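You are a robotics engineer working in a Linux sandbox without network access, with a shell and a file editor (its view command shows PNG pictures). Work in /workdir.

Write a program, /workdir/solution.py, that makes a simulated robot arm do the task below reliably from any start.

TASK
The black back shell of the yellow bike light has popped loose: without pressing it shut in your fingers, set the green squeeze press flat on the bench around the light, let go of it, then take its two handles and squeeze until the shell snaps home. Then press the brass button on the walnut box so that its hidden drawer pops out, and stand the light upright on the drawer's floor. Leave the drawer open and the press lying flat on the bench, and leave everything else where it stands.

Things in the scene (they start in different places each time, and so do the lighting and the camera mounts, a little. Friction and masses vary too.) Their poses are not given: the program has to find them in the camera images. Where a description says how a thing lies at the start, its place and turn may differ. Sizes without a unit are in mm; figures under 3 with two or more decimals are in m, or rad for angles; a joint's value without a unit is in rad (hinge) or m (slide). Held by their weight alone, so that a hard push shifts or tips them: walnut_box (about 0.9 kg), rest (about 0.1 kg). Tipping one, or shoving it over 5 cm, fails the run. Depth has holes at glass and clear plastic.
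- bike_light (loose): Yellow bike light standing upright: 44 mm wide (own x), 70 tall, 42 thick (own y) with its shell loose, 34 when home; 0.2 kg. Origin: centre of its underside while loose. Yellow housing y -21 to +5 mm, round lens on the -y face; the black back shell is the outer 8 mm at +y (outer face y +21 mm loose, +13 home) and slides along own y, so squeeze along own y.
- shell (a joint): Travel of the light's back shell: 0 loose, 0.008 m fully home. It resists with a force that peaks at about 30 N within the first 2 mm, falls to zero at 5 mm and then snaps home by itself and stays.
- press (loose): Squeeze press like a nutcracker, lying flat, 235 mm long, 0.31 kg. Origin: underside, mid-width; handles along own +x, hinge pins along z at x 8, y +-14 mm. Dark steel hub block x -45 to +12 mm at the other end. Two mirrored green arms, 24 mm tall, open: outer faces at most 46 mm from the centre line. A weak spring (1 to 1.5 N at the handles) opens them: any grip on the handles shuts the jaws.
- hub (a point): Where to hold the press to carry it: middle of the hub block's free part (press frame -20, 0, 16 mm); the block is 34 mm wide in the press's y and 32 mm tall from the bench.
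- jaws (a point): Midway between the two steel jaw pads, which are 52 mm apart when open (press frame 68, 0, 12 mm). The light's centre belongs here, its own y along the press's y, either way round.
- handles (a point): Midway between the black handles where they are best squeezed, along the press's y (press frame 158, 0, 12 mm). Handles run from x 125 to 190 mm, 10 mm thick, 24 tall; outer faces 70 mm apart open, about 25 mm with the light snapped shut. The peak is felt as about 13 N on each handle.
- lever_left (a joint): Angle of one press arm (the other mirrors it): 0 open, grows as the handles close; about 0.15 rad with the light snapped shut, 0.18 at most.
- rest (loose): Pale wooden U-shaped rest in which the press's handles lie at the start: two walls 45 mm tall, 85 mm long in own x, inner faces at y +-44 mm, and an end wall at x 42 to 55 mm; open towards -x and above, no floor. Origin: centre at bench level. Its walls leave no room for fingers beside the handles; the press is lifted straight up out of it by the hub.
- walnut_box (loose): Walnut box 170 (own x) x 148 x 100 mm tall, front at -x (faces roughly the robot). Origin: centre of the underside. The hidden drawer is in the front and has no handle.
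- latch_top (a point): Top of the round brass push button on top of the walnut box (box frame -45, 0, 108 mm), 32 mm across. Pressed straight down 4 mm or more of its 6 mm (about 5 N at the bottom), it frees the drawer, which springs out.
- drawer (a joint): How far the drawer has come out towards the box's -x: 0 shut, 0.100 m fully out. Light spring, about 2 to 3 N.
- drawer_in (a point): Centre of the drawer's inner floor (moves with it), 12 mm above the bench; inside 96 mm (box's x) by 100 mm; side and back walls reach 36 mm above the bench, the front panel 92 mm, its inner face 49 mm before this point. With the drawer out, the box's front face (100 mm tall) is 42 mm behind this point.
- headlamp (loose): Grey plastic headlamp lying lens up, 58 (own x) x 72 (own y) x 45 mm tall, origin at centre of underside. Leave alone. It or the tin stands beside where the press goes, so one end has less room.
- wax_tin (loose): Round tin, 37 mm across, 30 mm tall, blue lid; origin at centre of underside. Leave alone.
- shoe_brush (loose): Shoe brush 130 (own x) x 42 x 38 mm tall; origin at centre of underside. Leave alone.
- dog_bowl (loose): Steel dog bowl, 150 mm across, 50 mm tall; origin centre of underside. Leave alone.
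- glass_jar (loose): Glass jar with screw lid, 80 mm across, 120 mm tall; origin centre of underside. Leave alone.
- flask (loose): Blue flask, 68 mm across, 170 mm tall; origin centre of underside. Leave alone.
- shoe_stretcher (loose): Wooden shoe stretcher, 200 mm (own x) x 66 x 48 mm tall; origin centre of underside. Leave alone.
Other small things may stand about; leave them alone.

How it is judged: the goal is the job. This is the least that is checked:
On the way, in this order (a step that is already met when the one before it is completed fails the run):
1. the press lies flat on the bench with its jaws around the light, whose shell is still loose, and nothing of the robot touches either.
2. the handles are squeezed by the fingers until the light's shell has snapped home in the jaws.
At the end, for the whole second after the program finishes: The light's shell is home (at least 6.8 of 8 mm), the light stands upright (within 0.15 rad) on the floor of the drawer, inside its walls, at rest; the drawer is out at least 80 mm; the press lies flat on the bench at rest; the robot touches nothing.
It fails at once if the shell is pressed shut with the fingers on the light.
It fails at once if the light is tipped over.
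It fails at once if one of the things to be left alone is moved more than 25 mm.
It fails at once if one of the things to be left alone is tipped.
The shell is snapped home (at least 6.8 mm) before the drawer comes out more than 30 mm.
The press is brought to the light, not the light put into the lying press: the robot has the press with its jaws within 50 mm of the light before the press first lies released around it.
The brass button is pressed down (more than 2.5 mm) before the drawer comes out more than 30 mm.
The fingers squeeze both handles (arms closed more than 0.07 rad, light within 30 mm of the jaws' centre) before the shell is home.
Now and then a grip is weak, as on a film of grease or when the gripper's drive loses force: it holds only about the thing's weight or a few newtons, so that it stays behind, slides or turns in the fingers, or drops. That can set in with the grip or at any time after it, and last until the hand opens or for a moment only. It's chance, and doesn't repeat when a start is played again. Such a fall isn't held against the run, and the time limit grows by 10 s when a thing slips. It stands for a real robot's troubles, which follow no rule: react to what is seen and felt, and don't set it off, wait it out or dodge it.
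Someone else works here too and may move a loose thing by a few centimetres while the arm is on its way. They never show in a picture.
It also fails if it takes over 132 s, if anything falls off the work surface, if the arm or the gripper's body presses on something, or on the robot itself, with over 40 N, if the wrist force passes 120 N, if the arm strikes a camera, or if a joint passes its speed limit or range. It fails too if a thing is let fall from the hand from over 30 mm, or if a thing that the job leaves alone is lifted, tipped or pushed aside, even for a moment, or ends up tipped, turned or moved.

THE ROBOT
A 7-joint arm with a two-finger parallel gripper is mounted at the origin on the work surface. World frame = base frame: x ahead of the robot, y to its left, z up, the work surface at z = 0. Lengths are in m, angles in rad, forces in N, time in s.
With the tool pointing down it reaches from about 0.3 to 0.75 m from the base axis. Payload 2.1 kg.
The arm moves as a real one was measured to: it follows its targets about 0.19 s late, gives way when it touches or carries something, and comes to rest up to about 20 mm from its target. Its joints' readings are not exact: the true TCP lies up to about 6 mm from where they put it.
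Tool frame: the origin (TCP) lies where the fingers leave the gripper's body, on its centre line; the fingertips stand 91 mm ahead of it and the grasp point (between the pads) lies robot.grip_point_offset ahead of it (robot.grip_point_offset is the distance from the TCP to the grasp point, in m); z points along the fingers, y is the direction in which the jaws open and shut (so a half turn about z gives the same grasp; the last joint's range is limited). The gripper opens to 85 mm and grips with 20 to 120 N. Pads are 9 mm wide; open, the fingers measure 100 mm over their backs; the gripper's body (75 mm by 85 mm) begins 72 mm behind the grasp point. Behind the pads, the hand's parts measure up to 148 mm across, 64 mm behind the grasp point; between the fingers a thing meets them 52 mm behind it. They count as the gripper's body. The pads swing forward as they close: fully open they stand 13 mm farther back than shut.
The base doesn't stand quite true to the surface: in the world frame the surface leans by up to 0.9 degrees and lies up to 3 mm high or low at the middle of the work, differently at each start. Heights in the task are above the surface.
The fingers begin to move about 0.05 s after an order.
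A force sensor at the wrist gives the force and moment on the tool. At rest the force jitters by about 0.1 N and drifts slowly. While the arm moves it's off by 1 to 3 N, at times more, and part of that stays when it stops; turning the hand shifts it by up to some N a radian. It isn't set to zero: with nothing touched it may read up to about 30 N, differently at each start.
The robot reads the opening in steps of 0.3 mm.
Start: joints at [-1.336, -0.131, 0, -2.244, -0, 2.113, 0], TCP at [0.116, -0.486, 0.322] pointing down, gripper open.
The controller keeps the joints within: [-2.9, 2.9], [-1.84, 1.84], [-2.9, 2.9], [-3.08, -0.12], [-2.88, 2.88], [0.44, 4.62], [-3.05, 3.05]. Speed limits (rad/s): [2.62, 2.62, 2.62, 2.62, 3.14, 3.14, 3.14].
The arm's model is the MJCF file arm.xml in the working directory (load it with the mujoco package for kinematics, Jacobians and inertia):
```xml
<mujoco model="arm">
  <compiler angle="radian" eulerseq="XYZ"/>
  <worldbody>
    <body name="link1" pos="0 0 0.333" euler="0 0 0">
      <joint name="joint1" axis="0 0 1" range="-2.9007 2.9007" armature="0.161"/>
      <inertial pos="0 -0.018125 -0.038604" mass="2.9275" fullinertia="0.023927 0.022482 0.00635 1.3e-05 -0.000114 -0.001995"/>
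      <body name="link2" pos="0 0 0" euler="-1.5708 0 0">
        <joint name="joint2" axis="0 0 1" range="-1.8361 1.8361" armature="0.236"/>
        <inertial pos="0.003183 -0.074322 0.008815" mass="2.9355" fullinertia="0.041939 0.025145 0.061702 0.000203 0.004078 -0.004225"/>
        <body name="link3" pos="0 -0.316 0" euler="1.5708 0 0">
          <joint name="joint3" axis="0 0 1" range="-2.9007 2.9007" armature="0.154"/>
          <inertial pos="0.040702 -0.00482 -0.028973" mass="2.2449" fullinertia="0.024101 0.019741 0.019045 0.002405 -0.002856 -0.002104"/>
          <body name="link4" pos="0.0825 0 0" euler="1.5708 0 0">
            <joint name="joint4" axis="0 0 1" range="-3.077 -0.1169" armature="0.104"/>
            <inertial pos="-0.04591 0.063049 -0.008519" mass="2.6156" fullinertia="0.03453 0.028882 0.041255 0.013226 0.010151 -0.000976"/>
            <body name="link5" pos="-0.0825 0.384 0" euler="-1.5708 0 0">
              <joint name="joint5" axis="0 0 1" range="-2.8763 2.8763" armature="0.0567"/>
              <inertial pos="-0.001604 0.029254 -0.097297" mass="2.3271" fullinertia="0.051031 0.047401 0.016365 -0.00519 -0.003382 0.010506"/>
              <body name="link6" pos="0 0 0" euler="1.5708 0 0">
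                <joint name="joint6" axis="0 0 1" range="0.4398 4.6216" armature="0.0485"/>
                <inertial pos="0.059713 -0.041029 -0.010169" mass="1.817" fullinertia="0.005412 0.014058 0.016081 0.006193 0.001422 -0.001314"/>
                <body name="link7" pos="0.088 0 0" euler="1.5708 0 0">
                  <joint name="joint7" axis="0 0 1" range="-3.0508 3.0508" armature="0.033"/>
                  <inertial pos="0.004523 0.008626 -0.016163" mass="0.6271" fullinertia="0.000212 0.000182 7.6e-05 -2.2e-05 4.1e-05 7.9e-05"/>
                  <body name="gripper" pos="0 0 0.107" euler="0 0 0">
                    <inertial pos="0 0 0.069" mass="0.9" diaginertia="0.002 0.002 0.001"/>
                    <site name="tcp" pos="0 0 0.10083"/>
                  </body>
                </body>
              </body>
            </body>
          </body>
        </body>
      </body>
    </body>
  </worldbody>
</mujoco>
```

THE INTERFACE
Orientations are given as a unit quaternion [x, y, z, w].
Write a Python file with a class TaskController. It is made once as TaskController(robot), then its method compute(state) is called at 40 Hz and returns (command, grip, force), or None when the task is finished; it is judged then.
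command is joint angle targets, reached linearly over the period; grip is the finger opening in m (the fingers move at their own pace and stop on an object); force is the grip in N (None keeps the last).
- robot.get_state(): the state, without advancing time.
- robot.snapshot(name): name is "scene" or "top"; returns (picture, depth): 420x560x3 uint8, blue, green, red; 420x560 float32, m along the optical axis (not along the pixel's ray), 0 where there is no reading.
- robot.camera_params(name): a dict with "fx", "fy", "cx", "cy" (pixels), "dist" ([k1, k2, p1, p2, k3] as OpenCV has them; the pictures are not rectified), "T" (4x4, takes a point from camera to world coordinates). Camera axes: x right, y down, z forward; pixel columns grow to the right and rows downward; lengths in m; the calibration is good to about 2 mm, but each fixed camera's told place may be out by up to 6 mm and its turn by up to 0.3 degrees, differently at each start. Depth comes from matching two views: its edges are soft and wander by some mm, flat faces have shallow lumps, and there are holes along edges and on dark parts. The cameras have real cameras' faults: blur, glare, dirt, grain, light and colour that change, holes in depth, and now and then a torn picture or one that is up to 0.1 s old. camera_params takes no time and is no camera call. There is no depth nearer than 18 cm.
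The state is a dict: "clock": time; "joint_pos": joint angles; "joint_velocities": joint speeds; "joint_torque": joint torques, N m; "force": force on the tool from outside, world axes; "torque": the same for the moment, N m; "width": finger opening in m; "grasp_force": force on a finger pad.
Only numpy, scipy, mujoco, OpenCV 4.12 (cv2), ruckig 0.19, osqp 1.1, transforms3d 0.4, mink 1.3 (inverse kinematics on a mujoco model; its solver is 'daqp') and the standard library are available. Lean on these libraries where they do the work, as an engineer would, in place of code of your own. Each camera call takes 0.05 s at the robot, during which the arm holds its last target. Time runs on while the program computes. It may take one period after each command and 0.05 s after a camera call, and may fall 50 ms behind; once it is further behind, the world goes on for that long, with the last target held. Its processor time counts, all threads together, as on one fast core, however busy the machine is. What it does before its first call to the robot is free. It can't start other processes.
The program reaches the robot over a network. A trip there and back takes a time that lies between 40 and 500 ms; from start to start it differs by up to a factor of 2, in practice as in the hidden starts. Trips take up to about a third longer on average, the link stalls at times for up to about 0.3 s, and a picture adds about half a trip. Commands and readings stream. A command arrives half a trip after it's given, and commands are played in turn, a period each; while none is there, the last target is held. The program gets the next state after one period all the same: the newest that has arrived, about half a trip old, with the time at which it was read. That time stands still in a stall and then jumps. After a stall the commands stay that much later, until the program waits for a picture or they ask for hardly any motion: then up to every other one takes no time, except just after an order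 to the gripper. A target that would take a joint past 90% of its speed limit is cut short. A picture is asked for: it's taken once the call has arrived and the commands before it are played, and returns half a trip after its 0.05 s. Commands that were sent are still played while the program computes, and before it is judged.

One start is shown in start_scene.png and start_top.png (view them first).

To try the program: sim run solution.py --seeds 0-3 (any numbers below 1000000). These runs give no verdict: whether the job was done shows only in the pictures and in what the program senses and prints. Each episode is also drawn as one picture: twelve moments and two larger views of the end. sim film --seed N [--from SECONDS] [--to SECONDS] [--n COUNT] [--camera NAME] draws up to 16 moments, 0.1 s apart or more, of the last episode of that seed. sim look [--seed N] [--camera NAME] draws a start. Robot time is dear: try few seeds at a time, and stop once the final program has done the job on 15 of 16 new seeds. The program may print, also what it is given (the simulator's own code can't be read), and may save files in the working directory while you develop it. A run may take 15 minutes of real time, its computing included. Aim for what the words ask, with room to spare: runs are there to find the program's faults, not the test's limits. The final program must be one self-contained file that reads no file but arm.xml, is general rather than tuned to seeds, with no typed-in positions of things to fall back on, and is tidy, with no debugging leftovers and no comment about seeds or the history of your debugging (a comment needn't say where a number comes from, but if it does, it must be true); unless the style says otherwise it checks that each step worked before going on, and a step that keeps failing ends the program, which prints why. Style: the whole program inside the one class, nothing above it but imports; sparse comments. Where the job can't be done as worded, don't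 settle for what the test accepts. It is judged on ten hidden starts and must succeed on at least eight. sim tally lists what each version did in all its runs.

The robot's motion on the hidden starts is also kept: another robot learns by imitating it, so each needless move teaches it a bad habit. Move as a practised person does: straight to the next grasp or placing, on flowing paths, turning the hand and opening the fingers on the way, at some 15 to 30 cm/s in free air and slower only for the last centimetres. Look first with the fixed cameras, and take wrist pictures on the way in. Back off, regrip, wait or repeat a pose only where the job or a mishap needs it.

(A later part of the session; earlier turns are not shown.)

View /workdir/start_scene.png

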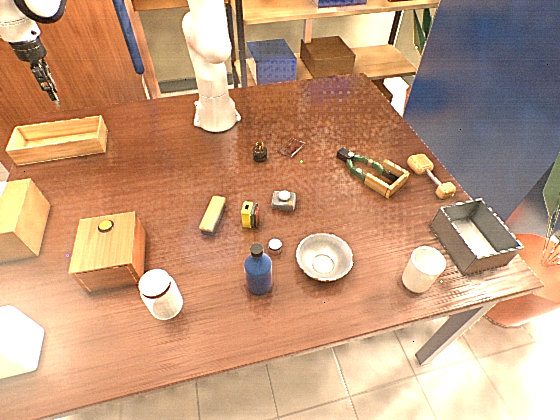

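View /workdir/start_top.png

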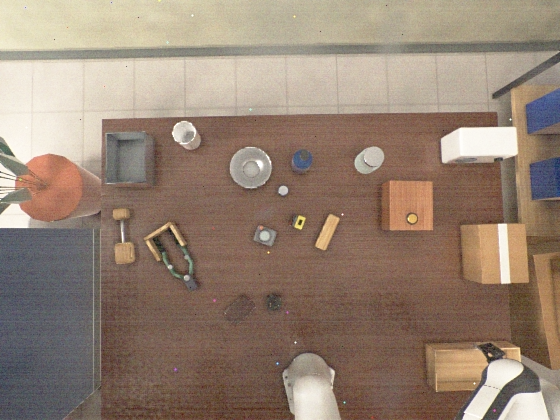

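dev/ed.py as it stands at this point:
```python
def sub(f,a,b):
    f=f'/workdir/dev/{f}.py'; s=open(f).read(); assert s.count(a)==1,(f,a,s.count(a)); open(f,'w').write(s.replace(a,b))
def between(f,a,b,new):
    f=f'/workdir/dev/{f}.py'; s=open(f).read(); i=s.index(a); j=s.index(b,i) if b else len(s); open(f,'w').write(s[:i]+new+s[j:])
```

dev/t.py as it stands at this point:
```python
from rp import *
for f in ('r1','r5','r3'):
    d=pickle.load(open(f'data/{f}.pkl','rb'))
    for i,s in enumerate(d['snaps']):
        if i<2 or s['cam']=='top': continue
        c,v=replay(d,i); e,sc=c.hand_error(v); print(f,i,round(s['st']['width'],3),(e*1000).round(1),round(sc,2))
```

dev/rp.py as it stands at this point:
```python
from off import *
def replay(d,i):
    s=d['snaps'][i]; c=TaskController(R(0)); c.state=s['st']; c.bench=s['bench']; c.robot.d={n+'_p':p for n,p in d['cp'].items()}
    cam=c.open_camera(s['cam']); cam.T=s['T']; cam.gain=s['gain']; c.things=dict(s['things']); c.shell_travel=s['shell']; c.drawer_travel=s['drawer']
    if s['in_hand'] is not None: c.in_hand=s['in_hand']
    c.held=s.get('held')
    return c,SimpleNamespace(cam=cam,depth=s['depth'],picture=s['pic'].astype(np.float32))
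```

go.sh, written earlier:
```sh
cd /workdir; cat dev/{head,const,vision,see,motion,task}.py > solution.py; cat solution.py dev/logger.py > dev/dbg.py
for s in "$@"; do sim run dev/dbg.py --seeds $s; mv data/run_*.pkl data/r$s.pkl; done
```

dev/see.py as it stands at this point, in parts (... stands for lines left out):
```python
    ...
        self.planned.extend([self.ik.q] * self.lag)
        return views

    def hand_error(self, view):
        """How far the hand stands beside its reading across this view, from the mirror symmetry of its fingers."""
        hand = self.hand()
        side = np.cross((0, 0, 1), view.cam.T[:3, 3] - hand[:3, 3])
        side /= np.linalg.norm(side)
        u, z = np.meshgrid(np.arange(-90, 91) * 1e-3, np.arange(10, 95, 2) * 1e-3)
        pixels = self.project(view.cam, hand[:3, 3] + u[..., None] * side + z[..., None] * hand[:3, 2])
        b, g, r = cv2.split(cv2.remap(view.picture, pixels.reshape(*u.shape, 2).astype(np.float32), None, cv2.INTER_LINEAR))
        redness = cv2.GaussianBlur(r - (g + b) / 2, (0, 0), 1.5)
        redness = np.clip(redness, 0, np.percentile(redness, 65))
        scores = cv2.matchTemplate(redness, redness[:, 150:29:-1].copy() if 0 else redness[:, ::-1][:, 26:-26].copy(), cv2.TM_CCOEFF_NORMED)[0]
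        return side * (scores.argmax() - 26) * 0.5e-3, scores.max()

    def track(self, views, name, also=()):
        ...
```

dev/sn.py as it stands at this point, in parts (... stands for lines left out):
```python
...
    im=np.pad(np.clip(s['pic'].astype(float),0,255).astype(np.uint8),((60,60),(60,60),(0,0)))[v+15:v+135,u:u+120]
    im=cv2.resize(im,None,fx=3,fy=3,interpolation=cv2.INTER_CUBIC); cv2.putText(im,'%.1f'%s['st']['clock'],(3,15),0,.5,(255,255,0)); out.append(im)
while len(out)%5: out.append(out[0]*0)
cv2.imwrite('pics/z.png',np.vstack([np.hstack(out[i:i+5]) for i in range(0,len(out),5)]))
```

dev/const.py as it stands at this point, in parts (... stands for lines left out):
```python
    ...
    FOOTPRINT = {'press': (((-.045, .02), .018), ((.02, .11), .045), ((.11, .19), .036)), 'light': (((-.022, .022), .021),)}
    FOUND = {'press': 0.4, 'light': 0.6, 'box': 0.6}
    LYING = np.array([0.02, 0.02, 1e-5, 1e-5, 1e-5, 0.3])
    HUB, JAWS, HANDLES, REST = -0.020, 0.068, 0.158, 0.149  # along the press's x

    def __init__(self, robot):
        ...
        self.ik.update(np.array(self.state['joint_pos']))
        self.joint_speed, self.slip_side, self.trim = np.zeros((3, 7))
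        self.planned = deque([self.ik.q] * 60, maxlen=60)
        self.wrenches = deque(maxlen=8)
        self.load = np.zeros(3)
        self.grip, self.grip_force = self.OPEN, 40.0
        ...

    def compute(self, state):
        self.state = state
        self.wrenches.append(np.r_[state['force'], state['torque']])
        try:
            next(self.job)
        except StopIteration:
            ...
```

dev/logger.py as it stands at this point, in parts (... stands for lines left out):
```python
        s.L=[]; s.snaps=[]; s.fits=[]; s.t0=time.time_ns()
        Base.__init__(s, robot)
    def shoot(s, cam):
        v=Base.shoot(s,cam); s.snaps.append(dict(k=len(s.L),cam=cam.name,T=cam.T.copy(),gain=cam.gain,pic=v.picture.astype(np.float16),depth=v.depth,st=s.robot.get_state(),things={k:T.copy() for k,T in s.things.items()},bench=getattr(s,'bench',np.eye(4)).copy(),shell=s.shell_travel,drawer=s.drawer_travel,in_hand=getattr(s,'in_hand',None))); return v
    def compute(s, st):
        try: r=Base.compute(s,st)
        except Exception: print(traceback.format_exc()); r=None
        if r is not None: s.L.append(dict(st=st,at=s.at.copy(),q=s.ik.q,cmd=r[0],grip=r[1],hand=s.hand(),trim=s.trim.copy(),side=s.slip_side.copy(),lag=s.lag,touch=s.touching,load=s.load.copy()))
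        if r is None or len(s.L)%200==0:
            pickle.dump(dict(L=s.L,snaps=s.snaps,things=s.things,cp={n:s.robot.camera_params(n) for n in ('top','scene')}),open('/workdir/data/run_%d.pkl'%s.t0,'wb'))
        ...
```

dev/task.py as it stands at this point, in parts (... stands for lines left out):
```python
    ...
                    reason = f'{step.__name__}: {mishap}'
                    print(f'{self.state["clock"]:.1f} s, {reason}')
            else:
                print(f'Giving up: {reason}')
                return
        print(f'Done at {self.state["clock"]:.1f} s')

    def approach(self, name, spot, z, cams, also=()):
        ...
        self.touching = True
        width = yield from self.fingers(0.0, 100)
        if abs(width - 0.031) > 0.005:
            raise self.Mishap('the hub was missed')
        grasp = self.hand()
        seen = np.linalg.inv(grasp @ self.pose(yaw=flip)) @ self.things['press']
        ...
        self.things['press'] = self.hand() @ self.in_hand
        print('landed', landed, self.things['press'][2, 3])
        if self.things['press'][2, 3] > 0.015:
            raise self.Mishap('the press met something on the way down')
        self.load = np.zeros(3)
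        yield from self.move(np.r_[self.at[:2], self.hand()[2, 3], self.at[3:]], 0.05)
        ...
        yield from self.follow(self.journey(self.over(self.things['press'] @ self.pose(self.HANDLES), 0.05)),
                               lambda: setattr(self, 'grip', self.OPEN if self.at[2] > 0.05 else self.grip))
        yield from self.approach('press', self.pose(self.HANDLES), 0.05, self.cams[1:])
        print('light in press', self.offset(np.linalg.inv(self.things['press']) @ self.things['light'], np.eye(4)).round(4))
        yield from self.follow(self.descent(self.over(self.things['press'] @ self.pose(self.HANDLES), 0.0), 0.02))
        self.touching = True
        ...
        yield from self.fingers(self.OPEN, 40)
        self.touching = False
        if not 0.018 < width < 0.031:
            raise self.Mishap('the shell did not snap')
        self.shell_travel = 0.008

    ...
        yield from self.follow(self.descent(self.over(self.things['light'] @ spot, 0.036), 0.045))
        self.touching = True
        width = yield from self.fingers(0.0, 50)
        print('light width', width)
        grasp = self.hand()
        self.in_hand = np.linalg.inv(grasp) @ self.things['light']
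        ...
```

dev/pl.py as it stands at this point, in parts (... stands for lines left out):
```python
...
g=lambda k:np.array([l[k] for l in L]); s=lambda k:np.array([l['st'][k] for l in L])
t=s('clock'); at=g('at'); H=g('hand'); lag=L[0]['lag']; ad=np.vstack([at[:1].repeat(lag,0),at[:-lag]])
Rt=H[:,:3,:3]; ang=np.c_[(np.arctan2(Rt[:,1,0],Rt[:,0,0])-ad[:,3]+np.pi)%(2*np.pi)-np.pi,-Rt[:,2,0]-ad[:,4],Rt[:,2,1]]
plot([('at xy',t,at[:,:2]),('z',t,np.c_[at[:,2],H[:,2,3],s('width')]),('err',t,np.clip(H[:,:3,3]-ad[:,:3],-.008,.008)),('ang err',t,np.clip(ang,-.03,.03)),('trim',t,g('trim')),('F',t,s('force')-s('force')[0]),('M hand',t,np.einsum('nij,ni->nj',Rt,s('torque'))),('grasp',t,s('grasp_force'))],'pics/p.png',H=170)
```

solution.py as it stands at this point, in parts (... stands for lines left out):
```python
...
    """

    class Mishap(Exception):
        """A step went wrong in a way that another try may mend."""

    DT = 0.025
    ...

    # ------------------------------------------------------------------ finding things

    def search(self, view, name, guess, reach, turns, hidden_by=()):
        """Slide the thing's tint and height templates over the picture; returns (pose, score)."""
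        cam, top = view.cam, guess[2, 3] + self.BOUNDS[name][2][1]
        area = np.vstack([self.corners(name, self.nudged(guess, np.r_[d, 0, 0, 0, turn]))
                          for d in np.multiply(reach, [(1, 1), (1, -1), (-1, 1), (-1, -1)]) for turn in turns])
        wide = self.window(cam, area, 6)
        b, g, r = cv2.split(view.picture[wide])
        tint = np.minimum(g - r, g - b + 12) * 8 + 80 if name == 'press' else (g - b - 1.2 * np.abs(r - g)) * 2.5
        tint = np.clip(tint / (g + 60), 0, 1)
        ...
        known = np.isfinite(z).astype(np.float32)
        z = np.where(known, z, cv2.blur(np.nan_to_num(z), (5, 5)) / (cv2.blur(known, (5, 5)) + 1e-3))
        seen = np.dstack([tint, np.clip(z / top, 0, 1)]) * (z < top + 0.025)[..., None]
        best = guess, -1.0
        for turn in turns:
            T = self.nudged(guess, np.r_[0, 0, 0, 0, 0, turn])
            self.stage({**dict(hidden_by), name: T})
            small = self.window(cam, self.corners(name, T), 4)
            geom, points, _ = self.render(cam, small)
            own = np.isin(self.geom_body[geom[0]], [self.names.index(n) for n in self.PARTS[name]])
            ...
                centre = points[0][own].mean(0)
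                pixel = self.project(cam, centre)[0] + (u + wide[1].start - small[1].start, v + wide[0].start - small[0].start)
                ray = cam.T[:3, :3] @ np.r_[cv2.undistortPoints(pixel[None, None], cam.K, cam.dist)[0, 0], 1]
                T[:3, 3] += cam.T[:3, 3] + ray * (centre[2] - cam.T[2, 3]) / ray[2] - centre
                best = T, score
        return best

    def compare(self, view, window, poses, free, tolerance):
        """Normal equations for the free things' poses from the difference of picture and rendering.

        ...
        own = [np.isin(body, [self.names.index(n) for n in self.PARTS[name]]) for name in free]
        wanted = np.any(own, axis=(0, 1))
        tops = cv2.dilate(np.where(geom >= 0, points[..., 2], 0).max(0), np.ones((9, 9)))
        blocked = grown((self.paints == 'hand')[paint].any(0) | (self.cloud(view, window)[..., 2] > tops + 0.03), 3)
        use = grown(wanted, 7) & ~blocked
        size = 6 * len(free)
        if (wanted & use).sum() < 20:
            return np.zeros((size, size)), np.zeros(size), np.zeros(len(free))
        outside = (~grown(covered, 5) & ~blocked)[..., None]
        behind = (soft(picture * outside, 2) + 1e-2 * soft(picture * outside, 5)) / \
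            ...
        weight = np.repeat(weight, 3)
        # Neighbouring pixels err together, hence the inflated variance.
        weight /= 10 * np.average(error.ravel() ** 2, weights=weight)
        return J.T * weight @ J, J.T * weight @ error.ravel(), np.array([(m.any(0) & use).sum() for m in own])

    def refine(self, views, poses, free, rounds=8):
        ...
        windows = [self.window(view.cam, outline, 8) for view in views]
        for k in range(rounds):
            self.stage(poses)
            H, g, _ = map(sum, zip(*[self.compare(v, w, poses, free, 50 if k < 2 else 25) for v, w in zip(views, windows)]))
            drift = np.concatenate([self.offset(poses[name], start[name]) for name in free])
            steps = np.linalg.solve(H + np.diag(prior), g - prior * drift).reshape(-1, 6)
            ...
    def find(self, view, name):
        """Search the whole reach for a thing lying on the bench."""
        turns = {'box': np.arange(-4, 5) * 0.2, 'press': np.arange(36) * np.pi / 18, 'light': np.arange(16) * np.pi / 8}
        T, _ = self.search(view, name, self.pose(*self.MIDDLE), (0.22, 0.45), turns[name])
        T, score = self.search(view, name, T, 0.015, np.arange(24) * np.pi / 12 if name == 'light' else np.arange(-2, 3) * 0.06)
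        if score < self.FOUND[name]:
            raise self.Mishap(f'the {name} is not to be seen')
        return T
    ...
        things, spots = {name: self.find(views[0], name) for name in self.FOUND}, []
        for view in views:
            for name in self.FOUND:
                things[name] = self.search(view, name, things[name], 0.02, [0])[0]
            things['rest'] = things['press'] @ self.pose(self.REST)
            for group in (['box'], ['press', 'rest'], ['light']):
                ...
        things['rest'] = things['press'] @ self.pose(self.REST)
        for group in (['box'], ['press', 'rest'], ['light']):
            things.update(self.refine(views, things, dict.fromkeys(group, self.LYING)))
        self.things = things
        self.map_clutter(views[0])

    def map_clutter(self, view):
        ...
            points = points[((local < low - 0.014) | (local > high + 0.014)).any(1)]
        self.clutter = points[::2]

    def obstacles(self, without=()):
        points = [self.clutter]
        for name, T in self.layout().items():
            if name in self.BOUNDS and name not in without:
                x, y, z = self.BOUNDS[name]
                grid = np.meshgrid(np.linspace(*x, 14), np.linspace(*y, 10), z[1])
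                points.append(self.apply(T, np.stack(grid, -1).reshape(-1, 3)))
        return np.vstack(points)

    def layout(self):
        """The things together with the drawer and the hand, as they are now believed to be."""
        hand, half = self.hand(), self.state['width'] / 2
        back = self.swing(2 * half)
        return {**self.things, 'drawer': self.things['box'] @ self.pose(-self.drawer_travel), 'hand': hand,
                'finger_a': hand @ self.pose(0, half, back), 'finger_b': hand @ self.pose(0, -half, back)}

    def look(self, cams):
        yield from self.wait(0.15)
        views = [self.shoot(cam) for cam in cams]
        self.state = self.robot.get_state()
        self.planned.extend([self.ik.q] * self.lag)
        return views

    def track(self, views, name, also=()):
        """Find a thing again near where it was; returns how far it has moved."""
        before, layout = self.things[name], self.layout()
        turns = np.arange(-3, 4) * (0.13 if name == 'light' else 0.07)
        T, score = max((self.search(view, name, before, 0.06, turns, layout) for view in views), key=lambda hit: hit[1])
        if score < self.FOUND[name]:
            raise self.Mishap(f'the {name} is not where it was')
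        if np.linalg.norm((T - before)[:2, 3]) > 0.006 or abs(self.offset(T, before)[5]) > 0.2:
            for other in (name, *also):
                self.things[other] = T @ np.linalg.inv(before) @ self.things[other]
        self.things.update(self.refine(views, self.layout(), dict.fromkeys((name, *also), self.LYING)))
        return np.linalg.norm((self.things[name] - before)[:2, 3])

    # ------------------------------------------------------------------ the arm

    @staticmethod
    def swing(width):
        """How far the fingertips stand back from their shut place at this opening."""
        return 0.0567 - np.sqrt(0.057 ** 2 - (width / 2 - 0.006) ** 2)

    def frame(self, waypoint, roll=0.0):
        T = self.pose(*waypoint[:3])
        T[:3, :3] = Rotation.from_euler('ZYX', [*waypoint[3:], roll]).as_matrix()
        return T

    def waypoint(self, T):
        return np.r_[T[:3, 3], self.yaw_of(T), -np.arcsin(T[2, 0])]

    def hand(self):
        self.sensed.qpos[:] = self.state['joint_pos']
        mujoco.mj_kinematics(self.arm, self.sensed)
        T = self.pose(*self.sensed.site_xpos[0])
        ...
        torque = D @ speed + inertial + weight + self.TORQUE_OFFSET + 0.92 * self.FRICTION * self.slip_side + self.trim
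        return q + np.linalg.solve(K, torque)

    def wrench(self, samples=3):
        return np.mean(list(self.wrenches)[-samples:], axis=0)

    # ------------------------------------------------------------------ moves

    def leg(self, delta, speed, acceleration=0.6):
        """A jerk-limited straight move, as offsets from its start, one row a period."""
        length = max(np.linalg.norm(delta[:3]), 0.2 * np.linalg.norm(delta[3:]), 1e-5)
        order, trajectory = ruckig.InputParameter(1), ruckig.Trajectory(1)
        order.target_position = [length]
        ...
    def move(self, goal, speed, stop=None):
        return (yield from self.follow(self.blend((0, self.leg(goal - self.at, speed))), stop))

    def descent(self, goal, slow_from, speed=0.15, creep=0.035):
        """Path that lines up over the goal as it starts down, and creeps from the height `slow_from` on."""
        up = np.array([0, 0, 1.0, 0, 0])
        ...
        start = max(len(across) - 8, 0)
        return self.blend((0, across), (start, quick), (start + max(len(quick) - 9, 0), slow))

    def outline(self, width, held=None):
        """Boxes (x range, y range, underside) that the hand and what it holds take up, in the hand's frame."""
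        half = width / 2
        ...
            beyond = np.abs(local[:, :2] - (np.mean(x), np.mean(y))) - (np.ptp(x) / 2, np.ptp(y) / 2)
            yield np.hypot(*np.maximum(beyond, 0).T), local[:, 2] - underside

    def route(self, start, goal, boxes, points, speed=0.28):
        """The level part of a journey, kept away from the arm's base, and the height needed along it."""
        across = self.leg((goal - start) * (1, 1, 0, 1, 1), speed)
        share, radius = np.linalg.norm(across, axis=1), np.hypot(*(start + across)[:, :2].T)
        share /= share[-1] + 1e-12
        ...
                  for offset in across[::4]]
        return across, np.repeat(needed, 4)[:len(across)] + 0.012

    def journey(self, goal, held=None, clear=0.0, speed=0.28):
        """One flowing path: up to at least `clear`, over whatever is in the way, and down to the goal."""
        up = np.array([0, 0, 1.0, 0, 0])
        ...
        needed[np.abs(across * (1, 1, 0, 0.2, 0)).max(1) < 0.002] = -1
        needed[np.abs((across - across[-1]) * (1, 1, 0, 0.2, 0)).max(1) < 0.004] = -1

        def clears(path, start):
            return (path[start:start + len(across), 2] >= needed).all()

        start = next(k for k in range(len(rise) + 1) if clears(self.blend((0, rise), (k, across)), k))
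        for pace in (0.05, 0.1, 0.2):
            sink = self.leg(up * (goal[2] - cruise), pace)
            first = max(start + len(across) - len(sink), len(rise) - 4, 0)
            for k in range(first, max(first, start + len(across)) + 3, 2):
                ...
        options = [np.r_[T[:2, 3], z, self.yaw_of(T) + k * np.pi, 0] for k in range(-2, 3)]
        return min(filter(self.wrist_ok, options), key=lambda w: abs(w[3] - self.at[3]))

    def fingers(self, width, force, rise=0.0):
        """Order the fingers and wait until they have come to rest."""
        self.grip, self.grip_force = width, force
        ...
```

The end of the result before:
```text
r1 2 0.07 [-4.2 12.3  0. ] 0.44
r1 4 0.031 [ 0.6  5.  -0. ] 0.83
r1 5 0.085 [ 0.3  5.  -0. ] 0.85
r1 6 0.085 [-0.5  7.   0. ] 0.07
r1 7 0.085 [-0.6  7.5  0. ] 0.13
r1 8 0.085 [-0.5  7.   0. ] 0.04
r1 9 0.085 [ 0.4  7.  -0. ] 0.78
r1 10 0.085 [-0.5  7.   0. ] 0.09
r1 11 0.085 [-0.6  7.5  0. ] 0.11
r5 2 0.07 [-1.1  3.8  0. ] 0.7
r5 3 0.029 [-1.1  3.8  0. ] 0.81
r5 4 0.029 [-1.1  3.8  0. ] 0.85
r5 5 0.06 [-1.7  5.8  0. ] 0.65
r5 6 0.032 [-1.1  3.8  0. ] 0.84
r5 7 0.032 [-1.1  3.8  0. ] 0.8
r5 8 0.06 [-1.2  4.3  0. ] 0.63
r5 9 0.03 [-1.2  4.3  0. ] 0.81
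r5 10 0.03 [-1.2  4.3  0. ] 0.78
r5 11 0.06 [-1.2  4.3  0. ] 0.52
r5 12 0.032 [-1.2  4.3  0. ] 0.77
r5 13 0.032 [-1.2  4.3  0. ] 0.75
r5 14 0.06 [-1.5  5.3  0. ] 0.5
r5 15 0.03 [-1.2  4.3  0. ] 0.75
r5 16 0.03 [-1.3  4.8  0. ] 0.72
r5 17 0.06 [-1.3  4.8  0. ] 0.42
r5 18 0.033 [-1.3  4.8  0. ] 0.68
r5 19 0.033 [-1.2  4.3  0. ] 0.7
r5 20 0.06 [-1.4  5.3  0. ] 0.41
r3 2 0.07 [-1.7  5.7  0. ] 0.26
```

```bash
cd /workdir; export OMP_NUM_THREADS=1 OPENBLAS_NUM_THREADS=1; cd dev; python - <<'E'
from ed import *
sub('see',"""        side = np.cross((0, 0, 1), view.cam.T[:3, 3] - hand[:3, 3])
        side /= np.linalg.norm(side)
""","""        side = hand[:3, 1]
""")
sub('see',"redness[:, 150:29:-1].copy() if 0 else ","")
E
cd ..; python dev/t.py | awk '$3>0.05'; sed -i 's/np.arange(10, 95, 2)/np.arange(10, 75, 2)/' dev/see.py;  python dev/t.py | awk '$3>0.05'
```

```text
r1 2 0.07 [ 4.7 10.5  0. ] 0.82
r1 5 0.085 [ 1.1  3.8 -0. ] 0.74
r1 6 0.085 [0.8 1.9 0. ] 0.67
r1 7 0.085 [0.7 1.9 0. ] 0.74
r1 8 0.085 [0.6 1.4 0. ] 0.72
r1 9 0.085 [2.4 8.2 0. ] 0.63
r1 10 0.085 [0.5 1.4 0. ] 0.67
r1 11 0.085 [0.5 1.4 0. ] 0.74
r5 2 0.07 [-0.3  3.   0. ] 0.89
r5 5 0.06 [-0.4  5.  -0. ] 0.79
r5 8 0.06 [-0.2  2.5 -0. ] 0.75
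r5 11 0.06 [-0.1  2.  -0. ] 0.77
r5 14 0.06 [-0.1  2.5 -0. ] 0.71
r5 17 0.06 [ 0.  -0.5  0. ] 0.62
r5 20 0.06 [ 0.   0.5 -0. ] 0.71
r3 2 0.07 [0. 0. 0.] 0.87
r1 2 0.07 [ 4.9 10.9  0. ] 0.84
r1 5 0.085 [ 1.1  3.8 -0. ] 0.7
r1 6 0.085 [0.9 2.3 0. ] 0.51
r1 7 0.085 [0.7 1.9 0. ] 0.61
r1 8 0.085 [0.7 1.9 0. ] 0.55
r1 9 0.085 [2.4 8.2 0. ] 0.56
r1 10 0.085 [0.7 1.9 0. ] 0.52
r1 11 0.085 [0.5 1.4 0. ] 0.59
r5 2 0.07 [-0.3  3.   0. ] 0.9
r5 5 0.06 [-0.5  5.5 -0. ] 0.79
r5 8 0.06 [-0.2  3.  -0. ] 0.76
r5 11 0.06 [-0.1  2.  -0. ] 0.76
r5 14 0.06 [-0.1  4.5 -0. ] 0.68
r5 17 0.06 [ 0. -3.  0.] 0.63
r5 20 0.06 [ 0.   1.5 -0. ] 0.72
r3 2 0.07 [0.2 0.5 0. ] 0.89
```

```bash
cd /workdir; export OMP_NUM_THREADS=1 OPENBLAS_NUM_THREADS=1; sed -i 's/np.arange(10, 75, 2)/np.arange(10, 85, 2)/' dev/see.py; cat > dev/t.py <<'E'
from rp import *
d=pickle.load(open('data/r1.pkl','rb')); out=[]
for i in (2,6):
    c,v=replay(d,i); c.things['rest']=d['snaps'][2]['things']['rest']; lay=c.layout()
    for k in range(3): lay.update(c.refine([v],lay,{'rest':c.LYING}))
    print(c.offset(lay['rest'],c.things['rest']))
    w=c.window(v.cam,c.corners('rest',c.things['rest']),15); out.append(cv2.resize(v.picture[w],None,fx=5,fy=5))
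cv2.imwrite('pics/z.png',np.hstack(out))
E
python dev/t.py; sim film --seed 1 --from 5.8 --to 8.2 --n 8 --camera scene
```

View /workdir/pics/z.png

```text
[-0.0008 -0.0003 -0.     -0.      0.     -0.0056]
[ 0.0016  0.0036 -0.     -0.      0.     -0.0404]
picture: /workdir/pics/part_0_1.png
[ WARN:0@0.637] global loadsave.cpp:1063 imwrite_ Unsupported depth image for selected encoder is fallbacked to CV_8U.
```

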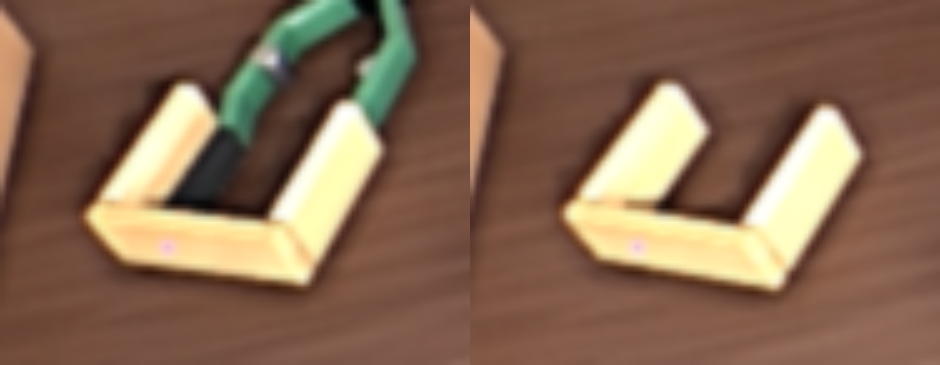

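```bash
cd /workdir/dev; export OMP_NUM_THREADS=1 OPENBLAS_NUM_THREADS=1; python - <<'E'
from ed import *
# search over explicit candidate poses
sub('vision',"""    def search(self, view, name, guess, reach, turns, hidden_by=()):
        \"\"\"Slide the thing's tint and height templates over the picture; returns (pose, score).\"\"\"
        cam, top = view.cam, guess[2, 3] + self.BOUNDS[name][2][1]
        area = np.vstack([self.corners(name, self.nudged(guess, np.r_[d, 0, 0, 0, turn]))
                          for d in np.multiply(reach, [(1, 1), (1, -1), (-1, 1), (-1, -1)]) for turn in turns])
        wide = self.window(cam, area, 6)
""","""    def turned(self, T, turns):
        return [self.nudged(T, np.r_[0, 0, 0, 0, 0, turn]) for turn in turns]

    def search(self, view, name, guesses, reach, among=()):
        \"\"\"Slide the tint and height template of each guessed pose over the picture; returns (pose, score).\"\"\"
        cam, area = view.cam, np.vstack([self.corners(name, T) for T in guesses])
        top = area[:, 2].max()
        wide = self.window(cam, [area + (*d, 0) for d in np.multiply(reach, [(1, 1), (1, -1), (-1, 1), (-1, -1)])], 6)
""")
sub('vision',"""        best = guess, -1.0
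        for turn in turns:
            T = self.nudged(guess, np.r_[0, 0, 0, 0, 0, turn])
            self.stage({**dict(hidden_by), name: T})
""","""        best = guesses[0], -1.0
        for T in guesses:
            self.stage({**dict(among), name: T})
""")
sub('vision',"""                T[:3, 3] += cam.T[:3, 3] + ray * (centre[2] - cam.T[2, 3]) / ray[2] - centre
                best = T, score
""","""                best = self.pose(*cam.T[:3, 3] + ray * (centre[2] - cam.T[2, 3]) / ray[2] - centre) @ T, score
""")
sub('vision',"(self.cloud(view, window)[..., 2] > tops + 0.03), 3)","self.screened(view, window, tops), 3)")
sub('vision',"    def compare(","""    def screened(self, view, window, height):
        \"\"\"Pixels where something stands in front of what is at this height; glass shows as a wide hole.\"\"\"
        glass = cv2.morphologyEx((view.depth[window] == 0).astype(np.uint8), cv2.MORPH_OPEN, np.ones((9, 9)))
        return (glass > 0) | (self.cloud(view, window)[..., 2] > height + 0.03)

    def compare(""")
sub('vision',"""        if (wanted & use).sum() < 20:
            return np.zeros((size, size)), np.zeros(size), np.zeros(len(free))""","""        if (wanted & use).sum() < 20:
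            return np.zeros((size, size)), np.zeros(size)""")
sub('vision',", np.array([(m.any(0) & use).sum() for m in own])","")
sub('vision',"H, g, _ = map","H, g = map")
sub('see',"""self.search(view, name, self.pose(*self.MIDDLE), (0.22, 0.45), turns[name])
        T, score = self.search(view, name, T, 0.015, np.arange(24) * np.pi / 12 if name == 'light' else np.arange(-2, 3) * 0.06)
""","""self.search(view, name, self.turned(self.pose(*self.MIDDLE), turns[name]), (0.22, 0.45))
        finer = np.arange(24) * np.pi / 12 if name == 'light' else np.arange(-2, 3) * 0.06
        T, score = self.search(view, name, self.turned(T, finer), 0.015)
""")
sub('see',"self.search(view, name, things[name], 0.02, [0])[0]","self.search(view, name, [things[name]], 0.02)[0]")
sub('see',"        self.things = things\n","        self.things, self.first_views = things, views\n")
between('see',"    def obstacles(","    def hand_error","""    def obstacles(self, without=()):
        points = [self.clutter]
        for name, T in self.layout().items():
            for x, y, z in () if name in without else self.SOLID.get(name, ()):
                grid = np.meshgrid(*(np.linspace(*span, 2 + int(np.ptp(span) / 0.012)) for span in (x, y)), z)
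                points.append(self.apply(T, np.stack(grid, -1).reshape(-1, 3)))
        return np.vstack(points)

    def layout(self, hand=None):
        \"\"\"The things, the drawer and the hand as they are believed to be.\"\"\"
        hand = self.hand() if hand is None else hand
        poses = {**self.things, 'drawer': self.things['box'] @ self.pose(-self.drawer_travel), 'hand': hand}
        if self.held:
            poses[self.held] = hand @ self.in_hand
        return poses

    def in_sight(self, name, layout):
        \"\"\"The share of a thing that each camera would see.\"\"\"
        shares = []
        for view in self.first_views:
            window = self.window(view.cam, self.corners(name, layout[name]), 5)
            self.stage({name: layout[name]})
            whole = self.render(view.cam, window)[0][0] >= 0
            self.stage(layout)
            geom, points, _ = self.render(view.cam, window)
            clear = whole & self.part_of(name, geom[0]) & ~self.screened(view, window, np.maximum(points[0, ..., 2], 0.05))
            shares.append(clear.sum() / max(whole.sum(), 1))
        return np.array(shares)

    def viewpoint(self, path, names):
        \"\"\"The last waypoint of a path from which the hand leaves enough of these things in sight.\"\"\"
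        options = []
        for waypoint in path[::-4]:
            if np.linalg.norm((waypoint - path[-1])[:2]) > 0.17 or waypoint[2] < path[-1][2] - 0.01:
                break
            layout = self.layout(self.frame(waypoint))
            options.append((min(self.in_sight(name, layout).max() for name in names), waypoint))
            if options[-1][0] > 0.55:
                break
        return max(options, key=lambda option: option[0])[1]

    def look(self, *names, both=False):
        \"\"\"Pictures of these things: from the scene camera, and from the top one where that helps.\"\"\"
        yield from self.wait(0.15)
        top, scene = np.transpose([self.in_sight(name, self.layout(self.frame(self.at))) for name in names])
        helps = (top > 0.25) & (both | (scene < 0.55))
        views = [self.shoot(cam) for cam in self.cams[not helps.any():]]
        self.state = self.robot.get_state()
        self.planned.extend([self.ik.q] * self.lag)
        print('look %.1f' % self.state['clock'], names, top.round(2), scene.round(2))
        return views

""")
between('see',"        return side * (scores",None,"""        print('hand error', (scores.argmax() - 26) * 0.5, scores.max())
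        return side * (scores.argmax() - 26) * 0.5e-3 * (scores.max() > 0.7)

    def spot(self, views, name, guesses, reach):
        \"\"\"The best match among the guesses, in the view that shows most of the thing.\"\"\"
        layout = self.layout()
        view = views[np.argmax((self.in_sight(name, layout) + (0, 0.15))[-len(views):])]
        return self.search(view, name, guesses, reach, layout)

    def track(self, views, name, also=()):
        \"\"\"Find a standing or lying thing again near where it was; returns how far it has moved.\"\"\"
        before = self.things[name]
        turns = np.arange(-3, 4) * (0.13 if name == 'light' else 0.07)
        T, score = self.spot(views, name, self.turned(before, turns), 0.06)
        same = self.spot(views, name, [before], 0.0)[1]
        if score < self.FOUND[name]:
            raise self.Mishap(f'the {name} is not where it was ({score:.2f})', name)
        if np.linalg.norm((T - before)[:2, 3]) > 0.005 or score > same + 0.03:
            for other in (name, *also):
                self.things[other] = T @ np.linalg.inv(before) @ self.things[other]
        self.things.update(self.refine(views, self.layout(), dict.fromkeys((name, *also), self.LYING)))
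        print('track', name, round(score, 2), round(same, 2), self.offset(self.things[name], before)[[0, 1, 5]].round(4))
        return np.linalg.norm((self.things[name] - before)[:2, 3])

""")
between('const',"    FOOTPRINT","    FOUND","""    SOLID = {'press': (((-.045, .02), (-.018, .018), .034), ((.02, .11), (-.045, .045), .024), ((.11, .19), (-.036, .036), .024)),
             'light': (((-.022, .022), (-.021, .021), .07),), 'rest': (((-.043, .055), (-.056, .056), .045),),
             'box': (((-.085, .085), (-.074, .074), .1), ((-.055, -.035), (-.01, .01), .108)),
             'drawer': (((-.085, -.076), (-.062, .062), .092), ((-.076, .025), (-.055, .055), .036))}
""")
sub('const',"HUB, JAWS, HANDLES, REST = -0.020,","HUB, JAWS, HANDLES, REST = -0.018,")
sub('const',"self.wrenches = deque(maxlen=8)","self.felt = deque(maxlen=8)")
sub('const',"        self.wrenches.append(np.r_[state['force'], state['torque']])\n","        self.feel()\n")
sub('head','''another try may mend."""''','''another try may mend; a second argument names a thing that was lost."""''')
between('motion',"    def wrench(","    # ------------------------------------------------------------------ moves","""    def feel(self):
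        self.sensed.qpos[:] = self.state['joint_pos']
        mujoco.mj_kinematics(self.arm, self.sensed)
        mujoco.mj_comPos(self.arm, self.sensed)
        J = np.zeros((3, 7))
        mujoco.mj_jacBody(self.arm, self.sensed, J, None, self.arm.nbody - 1)
        if not self.felt or self.state['clock'] > self.felt[-1][0]:
            self.felt.append(np.r_[self.state['clock'], J @ self.state['joint_velocities'],
                                   self.state['force'], self.state['torque'], self.sensed.xmat[-1][2::3]])

    def wrench(self, samples=3):
        \"\"\"Force and moment on the hand, less what its own and its load's inertia and tilt account for.\"\"\"
        felt = np.array(self.felt)[-samples - 1:]
        acceleration = (felt[-1, 1:4] - felt[0, 1:4]) / max(felt[-1, 0] - felt[0, 0], self.DT)
        force, moment, axis = felt[-samples:, 4:].mean(0).reshape(3, 3)
        lever = (0.14 + 0.18 * self.load[0]) * axis
        return np.r_[force + (1 + self.load[0]) * acceleration, moment + np.cross(lever, acceleration + (0, 0, 9.81))]

""")
between('motion',"    def descent(","    def outline","""    def descent(self, goal, *stages):
        \"\"\"Path that lines up over the goal as it starts down; each stage is (height where it ends, speed).\"\"\"
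        across = self.leg((goal - self.at) * (1 - self.UP), 0.12)
        legs, start, z = [(0, across)], max(len(across) - 8, 0), self.at[2]
        for end, speed in (*stages, (goal[2], 0.035)):
            end = np.clip(end, goal[2], z)
            legs.append((start, self.leg(self.UP * (end - z), speed)))
            start, z = start + max(len(legs[-1][1]) - 10, 0), end
        return self.blend(*legs)

""")
sub('const',"    HOME =","    UP = np.array([0, 0, 1.0, 0, 0])\n    HOME =")
between('motion',"    def outline","    def gaps","""    def outline(self, width, held=None, in_hand=None):
        \"\"\"Boxes (x range, y range, underside) that the hand and what it holds take up, in the hand's frame.\"\"\"
        half = width / 2
        boxes = [((-.005, .005), (-half - .008, half + .008), 0.0), ((-.012, .012), (-half - .03, half + .03), 0.058),
                 ((-.02, .02), (-.074, .074), 0.08), ((-.04, .04), (-.043, .043), 0.09), ((-.09, .09), (-.09, .09), 0.19)]
        for x, y, _ in self.SOLID.get(held, ()):
            points = self.apply(in_hand, np.stack(np.meshgrid(x, y, 0), -1).reshape(-1, 3))
            boxes.append((*np.c_[points.min(0), points.max(0)][:2], points[:, 2].min()))
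        return boxes

""")
sub('motion',"    def route(","""    def room(self, waypoint, boxes, points):
        return min(np.min(gap[height > waypoint[2] - 0.004], initial=1) for gap, height in self.gaps(waypoint, boxes, points))

    def route(""")
sub('motion',"def route(self, start, goal, boxes, points, speed=0.28):","def route(self, start, goal, boxes, points):")
sub('motion',"(1, 1, 0, 1, 1), speed)","(1, 1, 0, 1, 1), 0.28)")
sub('motion',"0.2 * np.linalg.norm(delta[3:])","0.23 * np.linalg.norm(delta[3:])")
between('motion',"    def journey","        def clears","""    def journey(self, goal):
        \"\"\"One flowing path: up, over whatever is in the way, and down to the goal.\"\"\"
        width = self.state['width'] if self.held else max(self.state['width'], self.grip)
        across, needed = self.route(self.at, goal, self.outline(width, self.held, self.in_hand), self.obstacles([self.held]))
        if self.held:
            # A load goes nearly straight up first, so that a poor hold is felt before it is dragged anywhere.
            needed = np.maximum(needed + 0.006, min(goal[2] - 0.015, 0.085))
        for end in (0, -1):
            needed[np.abs((across - across[end]) * (1, 1, 0, 0.2, 0)).max(1) < 0.002] = -1
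        cruise = max(needed.max() + (0.006 if needed.max() > goal[2] - 0.003 else 0), goal[2], self.at[2])
        rise = self.leg(self.UP * (cruise - self.at[2]), 0.13 if self.held else 0.2)

""")
sub('motion',"self.leg(up * (goal[2] - cruise), pace)","self.leg(self.UP * (goal[2] - cruise), pace)")
between('motion',"    def fingers",None,"""    def close(self, force, rise=0.0):
        \"\"\"Shut the fingers on something; returns the opening at which they stop.\"\"\"
        self.touching, self.grip, self.grip_force = True, 0.0, force
        start, readings = self.state['width'], deque(maxlen=6)

        def stopped():
            readings.append((self.state['clock'], self.state['width']))
            time, width = np.ptp(readings, axis=0)
            return time > 0.09 and width < 5e-4 and self.state['width'] < start - 0.002

        yield from self.move(self.at + rise * self.UP, 0.03)
        yield from self.wait(2.0, stopped)
        return self.state['width']

    def release(self, width):
        self.held, self.load, self.grip, self.grip_force = None, np.zeros(3), width, 40.0
        yield from self.wait(0.15 + max(width - self.state['width'], 0) / 0.14)
        self.touching = False

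    def feel_down(self, goal, push, *stages):
        \"\"\"Go down to the goal, and a little further if need be, until something pushes back; returns whether it did.\"\"\"
        free = self.wrench(6)[2]

        def met():
            self.touching = self.at[2] < goal[2] + 0.008
            return self.wrench()[2] - free > push

        found = ((yield from self.follow(self.descent(goal, *stages), met)) or (yield from self.wait(self.lag * self.DT, met))
                 or (yield from self.move(goal - 0.012 * self.UP, 0.02, met)) or (yield from self.wait(self.lag * self.DT, met)))
        self.touching = True
        return found

    def let_go(self, width):
        \"\"\"Stop leaning on the thing that has been set down, and open the fingers.\"\"\"
        yield from self.move(np.r_[self.at[:2], self.hand()[2, 3], self.at[3:]], 0.06)
        T = self.hand() @ self.in_hand
        self.things[self.held] = self.pose(*T[:2, 3], 0, self.yaw_of(T))
        yield from self.release(width)

    def learn(self, shift):
        \"\"\"Take in that the hand is `shift` away from where its joints put it.\"\"\"
        self.bench = self.bench @ self.pose(*-shift)
        self.at = self.at + np.r_[shift, 0, 0]

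""")
sub('logger',"in_hand=getattr(s,'in_hand',None)","in_hand=s.in_hand,held=s.held")
sub('logger',"load=s.load.copy()","load=s.load.copy(),w=s.wrench(6)")
E
cat > task.py <<'E'
    # ------------------------------------------------------------------ the job

    def run(self):
        for step in (self.survey, self.set_press, self.squeeze, self.open_drawer, self.stow_light):
            lost = ()
            for _ in range(4):
                try:
                    for name in lost:
                        yield from self.seek(name)
                    yield from step() or ()
                    break
                except self.Mishap as mishap:
                    reason, *lost = mishap.args
                    print(f'{self.state["clock"]:.1f} s, {step.__name__}: {reason}')
            else:
                print(f'Giving up: {reason}')
                return
        print(f'Done at {self.state["clock"]:.1f} s')

    def seek(self, name):
        raise self.Mishap('seek')
        yield

    def travel(self, goal, width=None):
        """Go to a waypoint; the fingers take their new opening once the hand is up."""
        path = self.journey(goal)
        peak = np.argmax(path[:, 2] > path[:, 2].max() - 0.02)
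        yield from self.follow(path[:peak])
        self.grip = self.grip if width is None else width
        yield from self.follow(path[peak:])

    def approach(self, name, goal, width, also=()):
        """Go towards `goal()`, which depends on a thing's pose, and look on the way in case the thing was moved."""
        yield from self.travel(self.viewpoint(self.journey(goal()), [name]), width)
        views = yield from self.look(name)
        self.track(views, name, also)
        return views

    def come_down(self, goal, hover):
        """Path to a goal from wherever the last look was taken."""
        if np.linalg.norm((goal - self.at)[:2]) < 0.012 and abs(goal[3] - self.at[3]) < 0.2:
            return
        yield from self.travel(np.r_[goal[:2], hover, goal[3:]])

    def layings(self, light, points):
        """Ways to lay the press round the light: (cost, press pose in the light's frame, place on the handles, room)."""
        points = points[np.linalg.norm(points[:, :2] - light[:2, 3], axis=1) < 0.24]
        in_hand = self.pose(-self.HUB, 0, -self.HUB_HEIGHT)
        carrying, squeezing = self.outline(0.05, 'press', in_hand), self.outline(self.OPEN)
        for end in (0, np.pi):
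            options = []
            for skew, slide in ((skew, slide) for skew in (0, .06, -.06, .12, -.12) for slide in (0, .008, -.008)):
                laid = self.pose(yaw=end + skew) @ self.pose(slide - self.JAWS)
                hub = self.waypoint(light @ laid @ np.linalg.inv(in_hand))
                at_hub = self.room(hub, carrying, points)
                for place in self.HANDLES + np.array([0, -0.015, 0.015]):
                    handles = self.waypoint(light @ laid @ self.pose(place))
                    room = min(at_hub, self.room(handles, squeezing, points))
                    stretch = max(np.hypot(*handles[:2]), np.hypot(*hub[:2])) - 0.74
                    options.append((500 * max(0.014 - room, 0) + 15 * abs(skew) + 100 * abs(slide)
                                    + 30 * abs(place - self.HANDLES) + 40 * max(stretch, 0), laid, place, room))
                if options[0][0] == 0:
                    break
            yield min(options, key=lambda option: option[0])

    def plan_laying(self, start, in_hand):
        """The best way to lay the press, and the hand's turn there, when the hand carries it from `start`."""
        light, points, options = self.things['light'], self.obstacles(['press', 'light']), []
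        for cost, laid, place, room in self.layings(light, points):
            goal = self.waypoint(light @ laid @ np.linalg.inv(in_hand))
            for turn in goal[3] + np.array([-2, 0, 2]) * np.pi:
                goal[3] = turn
                if self.wrist_ok(goal):
                    height = self.route(start, goal, self.outline(0.034, 'press', in_hand), points)[1].max()
                    options.append(SimpleNamespace(cost=cost + 0.6 * abs(turn - start[3]) + 15 * max(height - 0.1, 0),
                                                   laid=laid, place=place, room=room, turn=turn))
        return min(options, key=lambda option: option.cost, default=SimpleNamespace(cost=np.inf, room=0))

    def take_press(self):
        options = []
        for flip in (0, np.pi):
            in_hand = self.pose(yaw=flip) @ self.pose(-self.HUB, 0, -self.HUB_HEIGHT)
            pick = self.waypoint(self.things['press'] @ np.linalg.inv(in_hand))
            pick[3] = np.arctan2(pick[1], pick[0]) + self.wrap(pick[3] - np.arctan2(pick[1], pick[0]))
            if self.wrist_ok(pick):
                plan = self.plan_laying(pick, in_hand)
                options.append((plan.cost + 0.2 * abs(pick[3] - self.at[3]), plan, flip, pick[3]))
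        _, self.plan, flip, turn = min(options, key=lambda option: option[0])
        print('plan', round(self.plan.cost, 2), 'room', round(self.plan.room, 4), self.waypoint(self.plan.laid).round(3), self.plan.place, 'flip', flip, 'turn', round(self.plan.turn, 2))

        def hub(z=0.06):
            T = self.things['press'] @ self.pose(self.HUB, 0, 0, flip)
            return np.r_[T[:2, 3], T[2, 3] + z, turn + self.wrap(self.yaw_of(T) - turn), 0]

        views = yield from self.approach('press', hub, 0.066, ['rest'])
        self.learn(self.hand_error(views[-1]))
        yield from self.come_down(hub(), 0.06)
        yield from self.follow(self.descent(hub(self.HUB_HEIGHT), (hub(0.014)[2], 0.15)))
        self.empty = self.wrench(6)
        if abs((yield from self.close(80)) - 0.032) > 0.005:
            yield from self.release(0.066)
            raise self.Mishap('the hub was missed', 'press')
        hand = self.hand()
        along = (np.linalg.inv(hand @ self.pose(yaw=flip)) @ self.things['press'])[0, 3]
        self.in_hand = np.linalg.inv(hand) @ self.pose(*hand[:2, 3], 0, self.yaw_of(hand) + flip) @ self.pose(along)
        self.held, self.touching = 'press', False
        self.load = 0.31 * np.array([1, 0.035 * np.cos(flip), 0])

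    def laying(self, height):
        goal = self.waypoint(self.pose(z=height) @ self.things['light'] @ self.plan.laid @ np.linalg.inv(self.in_hand))
        goal[3] = self.plan.turn + self.wrap(goal[3] - self.plan.turn)
        return goal

    def sight_press(self, views, deviations):
        """Fit the held press and the light together; what the press is off sideways is the hand's own error."""
        expected = self.hand() @ self.in_hand
        layout = self.layout()
        layout['press'], score = self.spot(views, 'press', [expected], 0.012)
        if score < self.FOUND['press']:
            layout['press'] = expected
        self.things.update(self.refine(views, layout, {'press': deviations, 'light': self.LYING / (1, 1, 1, 1, 1, 6)}, 10))
        side = expected[:3, 1] * (1, 1, 0)
        print('held', round(score, 2), self.offset(np.linalg.inv(expected) @ self.things['press'], np.eye(4)).round(4))
        self.learn(side * (side @ (self.things['press'] - expected)[:3, 3]))
        self.in_hand = np.linalg.inv(self.hand()) @ self.things['press']

    def set_press(self):
        yield from self.take_press()
        yield from self.travel(self.viewpoint(self.journey(self.laying(0.09)), ['light', 'press']))
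        views = yield from self.look('light', 'press', both=True)
        self.track(views, 'light')
        self.sight_press(views, np.array([0.006, 0.006, 0.002, 0.015, 0.015, 0.03]))
        if np.linalg.norm((self.laying(0.09) - self.at)[:2]) > 0.012:
            yield from self.travel(self.laying(0.09))
            views = yield from self.look('light', 'press', both=True)
            self.hand_error(views[-1])
            self.sight_press(views, np.array([0.003, 0.003, 0.001, 0.003, 0.003, 0.005]))
        base = self.laying(0)[2]
        landed = yield from self.feel_down(self.laying(-0.007), 2.5, (base + 0.075, 0.1), (base + 0.058, 0.05), (base + 0.012, 0.11))
        height = self.layout()['press'][2, 3]
        print('landed', landed, round(height, 4))
        if height > 0.012:
            raise self.Mishap('the press met something on the way down')
        yield from self.let_go(0.05)

    def squeeze(self):
        def handles(z=0.05):
            return self.over(self.things['press'] @ self.pose(self.plan.place), z)

        views = yield from self.approach('press', handles, self.OPEN)
        self.things.update(self.refine(views, self.layout(), {'light': self.LYING}))
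        print('light in press', self.waypoint(np.linalg.inv(self.things['press']) @ self.things['light']).round(4))
        yield from self.come_down(handles(), 0.05)
        yield from self.follow(self.descent(handles(0.0), (0.025, 0.15)))
        width = yield from self.close(40, 0.005)
        print('squeezed', width)
        yield from self.release(0.08)
        if not 0.016 < width < 0.070 - 0.26 * (self.plan.place - 0.008):
            raise self.Mishap('the shell did not snap')
        self.shell_travel = 0.008

    def open_drawer(self):
        def button(z=0.13):
            x, y, _ = self.apply(self.things['box'], (-0.045, 0, 0))
            return np.r_[x, y, z, np.clip(self.at[3], np.arctan2(y, x) - 2.8, np.arctan2(y, x) + 2.8), 0]

        yield from self.approach('box', button, 0.0)
        yield from self.come_down(button(), 0.13)
        pushed = yield from self.feel_down(button(0.085), 6.5, (0.108, 0.1))
        print('button', pushed, self.hand()[2, 3].round(4))
        self.drawer_travel = 0.1
        self.touching = False

    def stow_light(self):
        def light(z=0.09):
            return self.over(self.things['light'] @ self.pose(y=-0.004), z)

        views = yield from self.approach('light', light, 0.062)
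        yield from self.come_down(light(), 0.09)
        yield from self.follow(self.descent(light(0.033), (0.04, 0.12)))
        width = yield from self.close(50)
        print('light width', width)
        hand = self.hand()
        flip = np.round(self.wrap(self.yaw_of(self.things['light']) - self.yaw_of(hand)) / np.pi) * np.pi
        self.in_hand = self.pose(0, 0, -hand[2, 3], flip) @ self.pose(y=0.004)
        self.held, self.touching, self.load = 'light', False, np.array([0.2, 0, 0])

        def floor(z):
            return self.over(self.things['box'] @ self.pose(-0.030 - self.drawer_travel), 0.012 - self.in_hand[2, 3] + z)

        yield from self.travel(floor(0.045))
        views = yield from self.look('box', 'light', both=True)
        self.track(views, 'box')
        landed = yield from self.feel_down(floor(-0.006), 2.0, (floor(0.012)[2], 0.1))
        print('landed', landed, self.layout()['light'][2, 3].round(4))
        yield from self.let_go(0.055)
        yield from self.move(np.r_[self.at[:2], 0.12, self.at[3:]], 0.2)
        yield from self.look('light', both=True)
E
sed -i 's/^    LYING =/    HUB_HEIGHT = 0.006  # of the fingertips above the bench when they hold the hub\n    LYING =/' const.py
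cd ..; sed -i "s/('M hand',t,np.einsum('nij,ni->nj',Rt,s('torque')))/('M hand',t,np.clip(np.einsum('nij,ni->nj',Rt,g('w')[:,3:]-g('w')[np.argmax(s('grasp_force')>1)-8,3:])[:,:2],-.3,.3))/" dev/pl.py; bash dev/go.sh 3; python dev/pl.py 3; python dev/sn.py 3
```

View /workdir/pics/z.png

```text
seed 3: ran (13.16 s, 1.36 s of it while the program computed)
  peaks (forces smoothed over 0.04 s; joint_speed as a share of its limit): {'wrist_N': 8.46, 'joint_speed': 0.26}
  printed:
    plan 1.47 room 0.015 [-0.068  0.004  0.    -0.06  -0.   ] 0.173 flip 0 turn -0.52
    look 4.1 ('press',) [0.7] [0.81]
    track press 0.56 0.56 [-0.0003 -0.0002 -0.0014]
    hand error 0.0 0.8358413
    look 9.2 ('light', 'press') [0.91 0.48] [0.61 1.  ]
    9.2 s, set_press: the light is not where it was (0.59)
    9.2 s, set_press: seek
    plan 1.47 room 0.015 [-0.068  0.004  0.    -0.06  -0.   ] 0.173 flip 0 turn -0.52
    look 11.7 ('press',) [0.69] [1.]
    11.7 s, set_press: the press is not where it was (0.15)
    11.7 s, set_press: seek
    Giving up: seek
seed 3 drawn, picture: /workdir/pics/film_20_3.png
1 run
```

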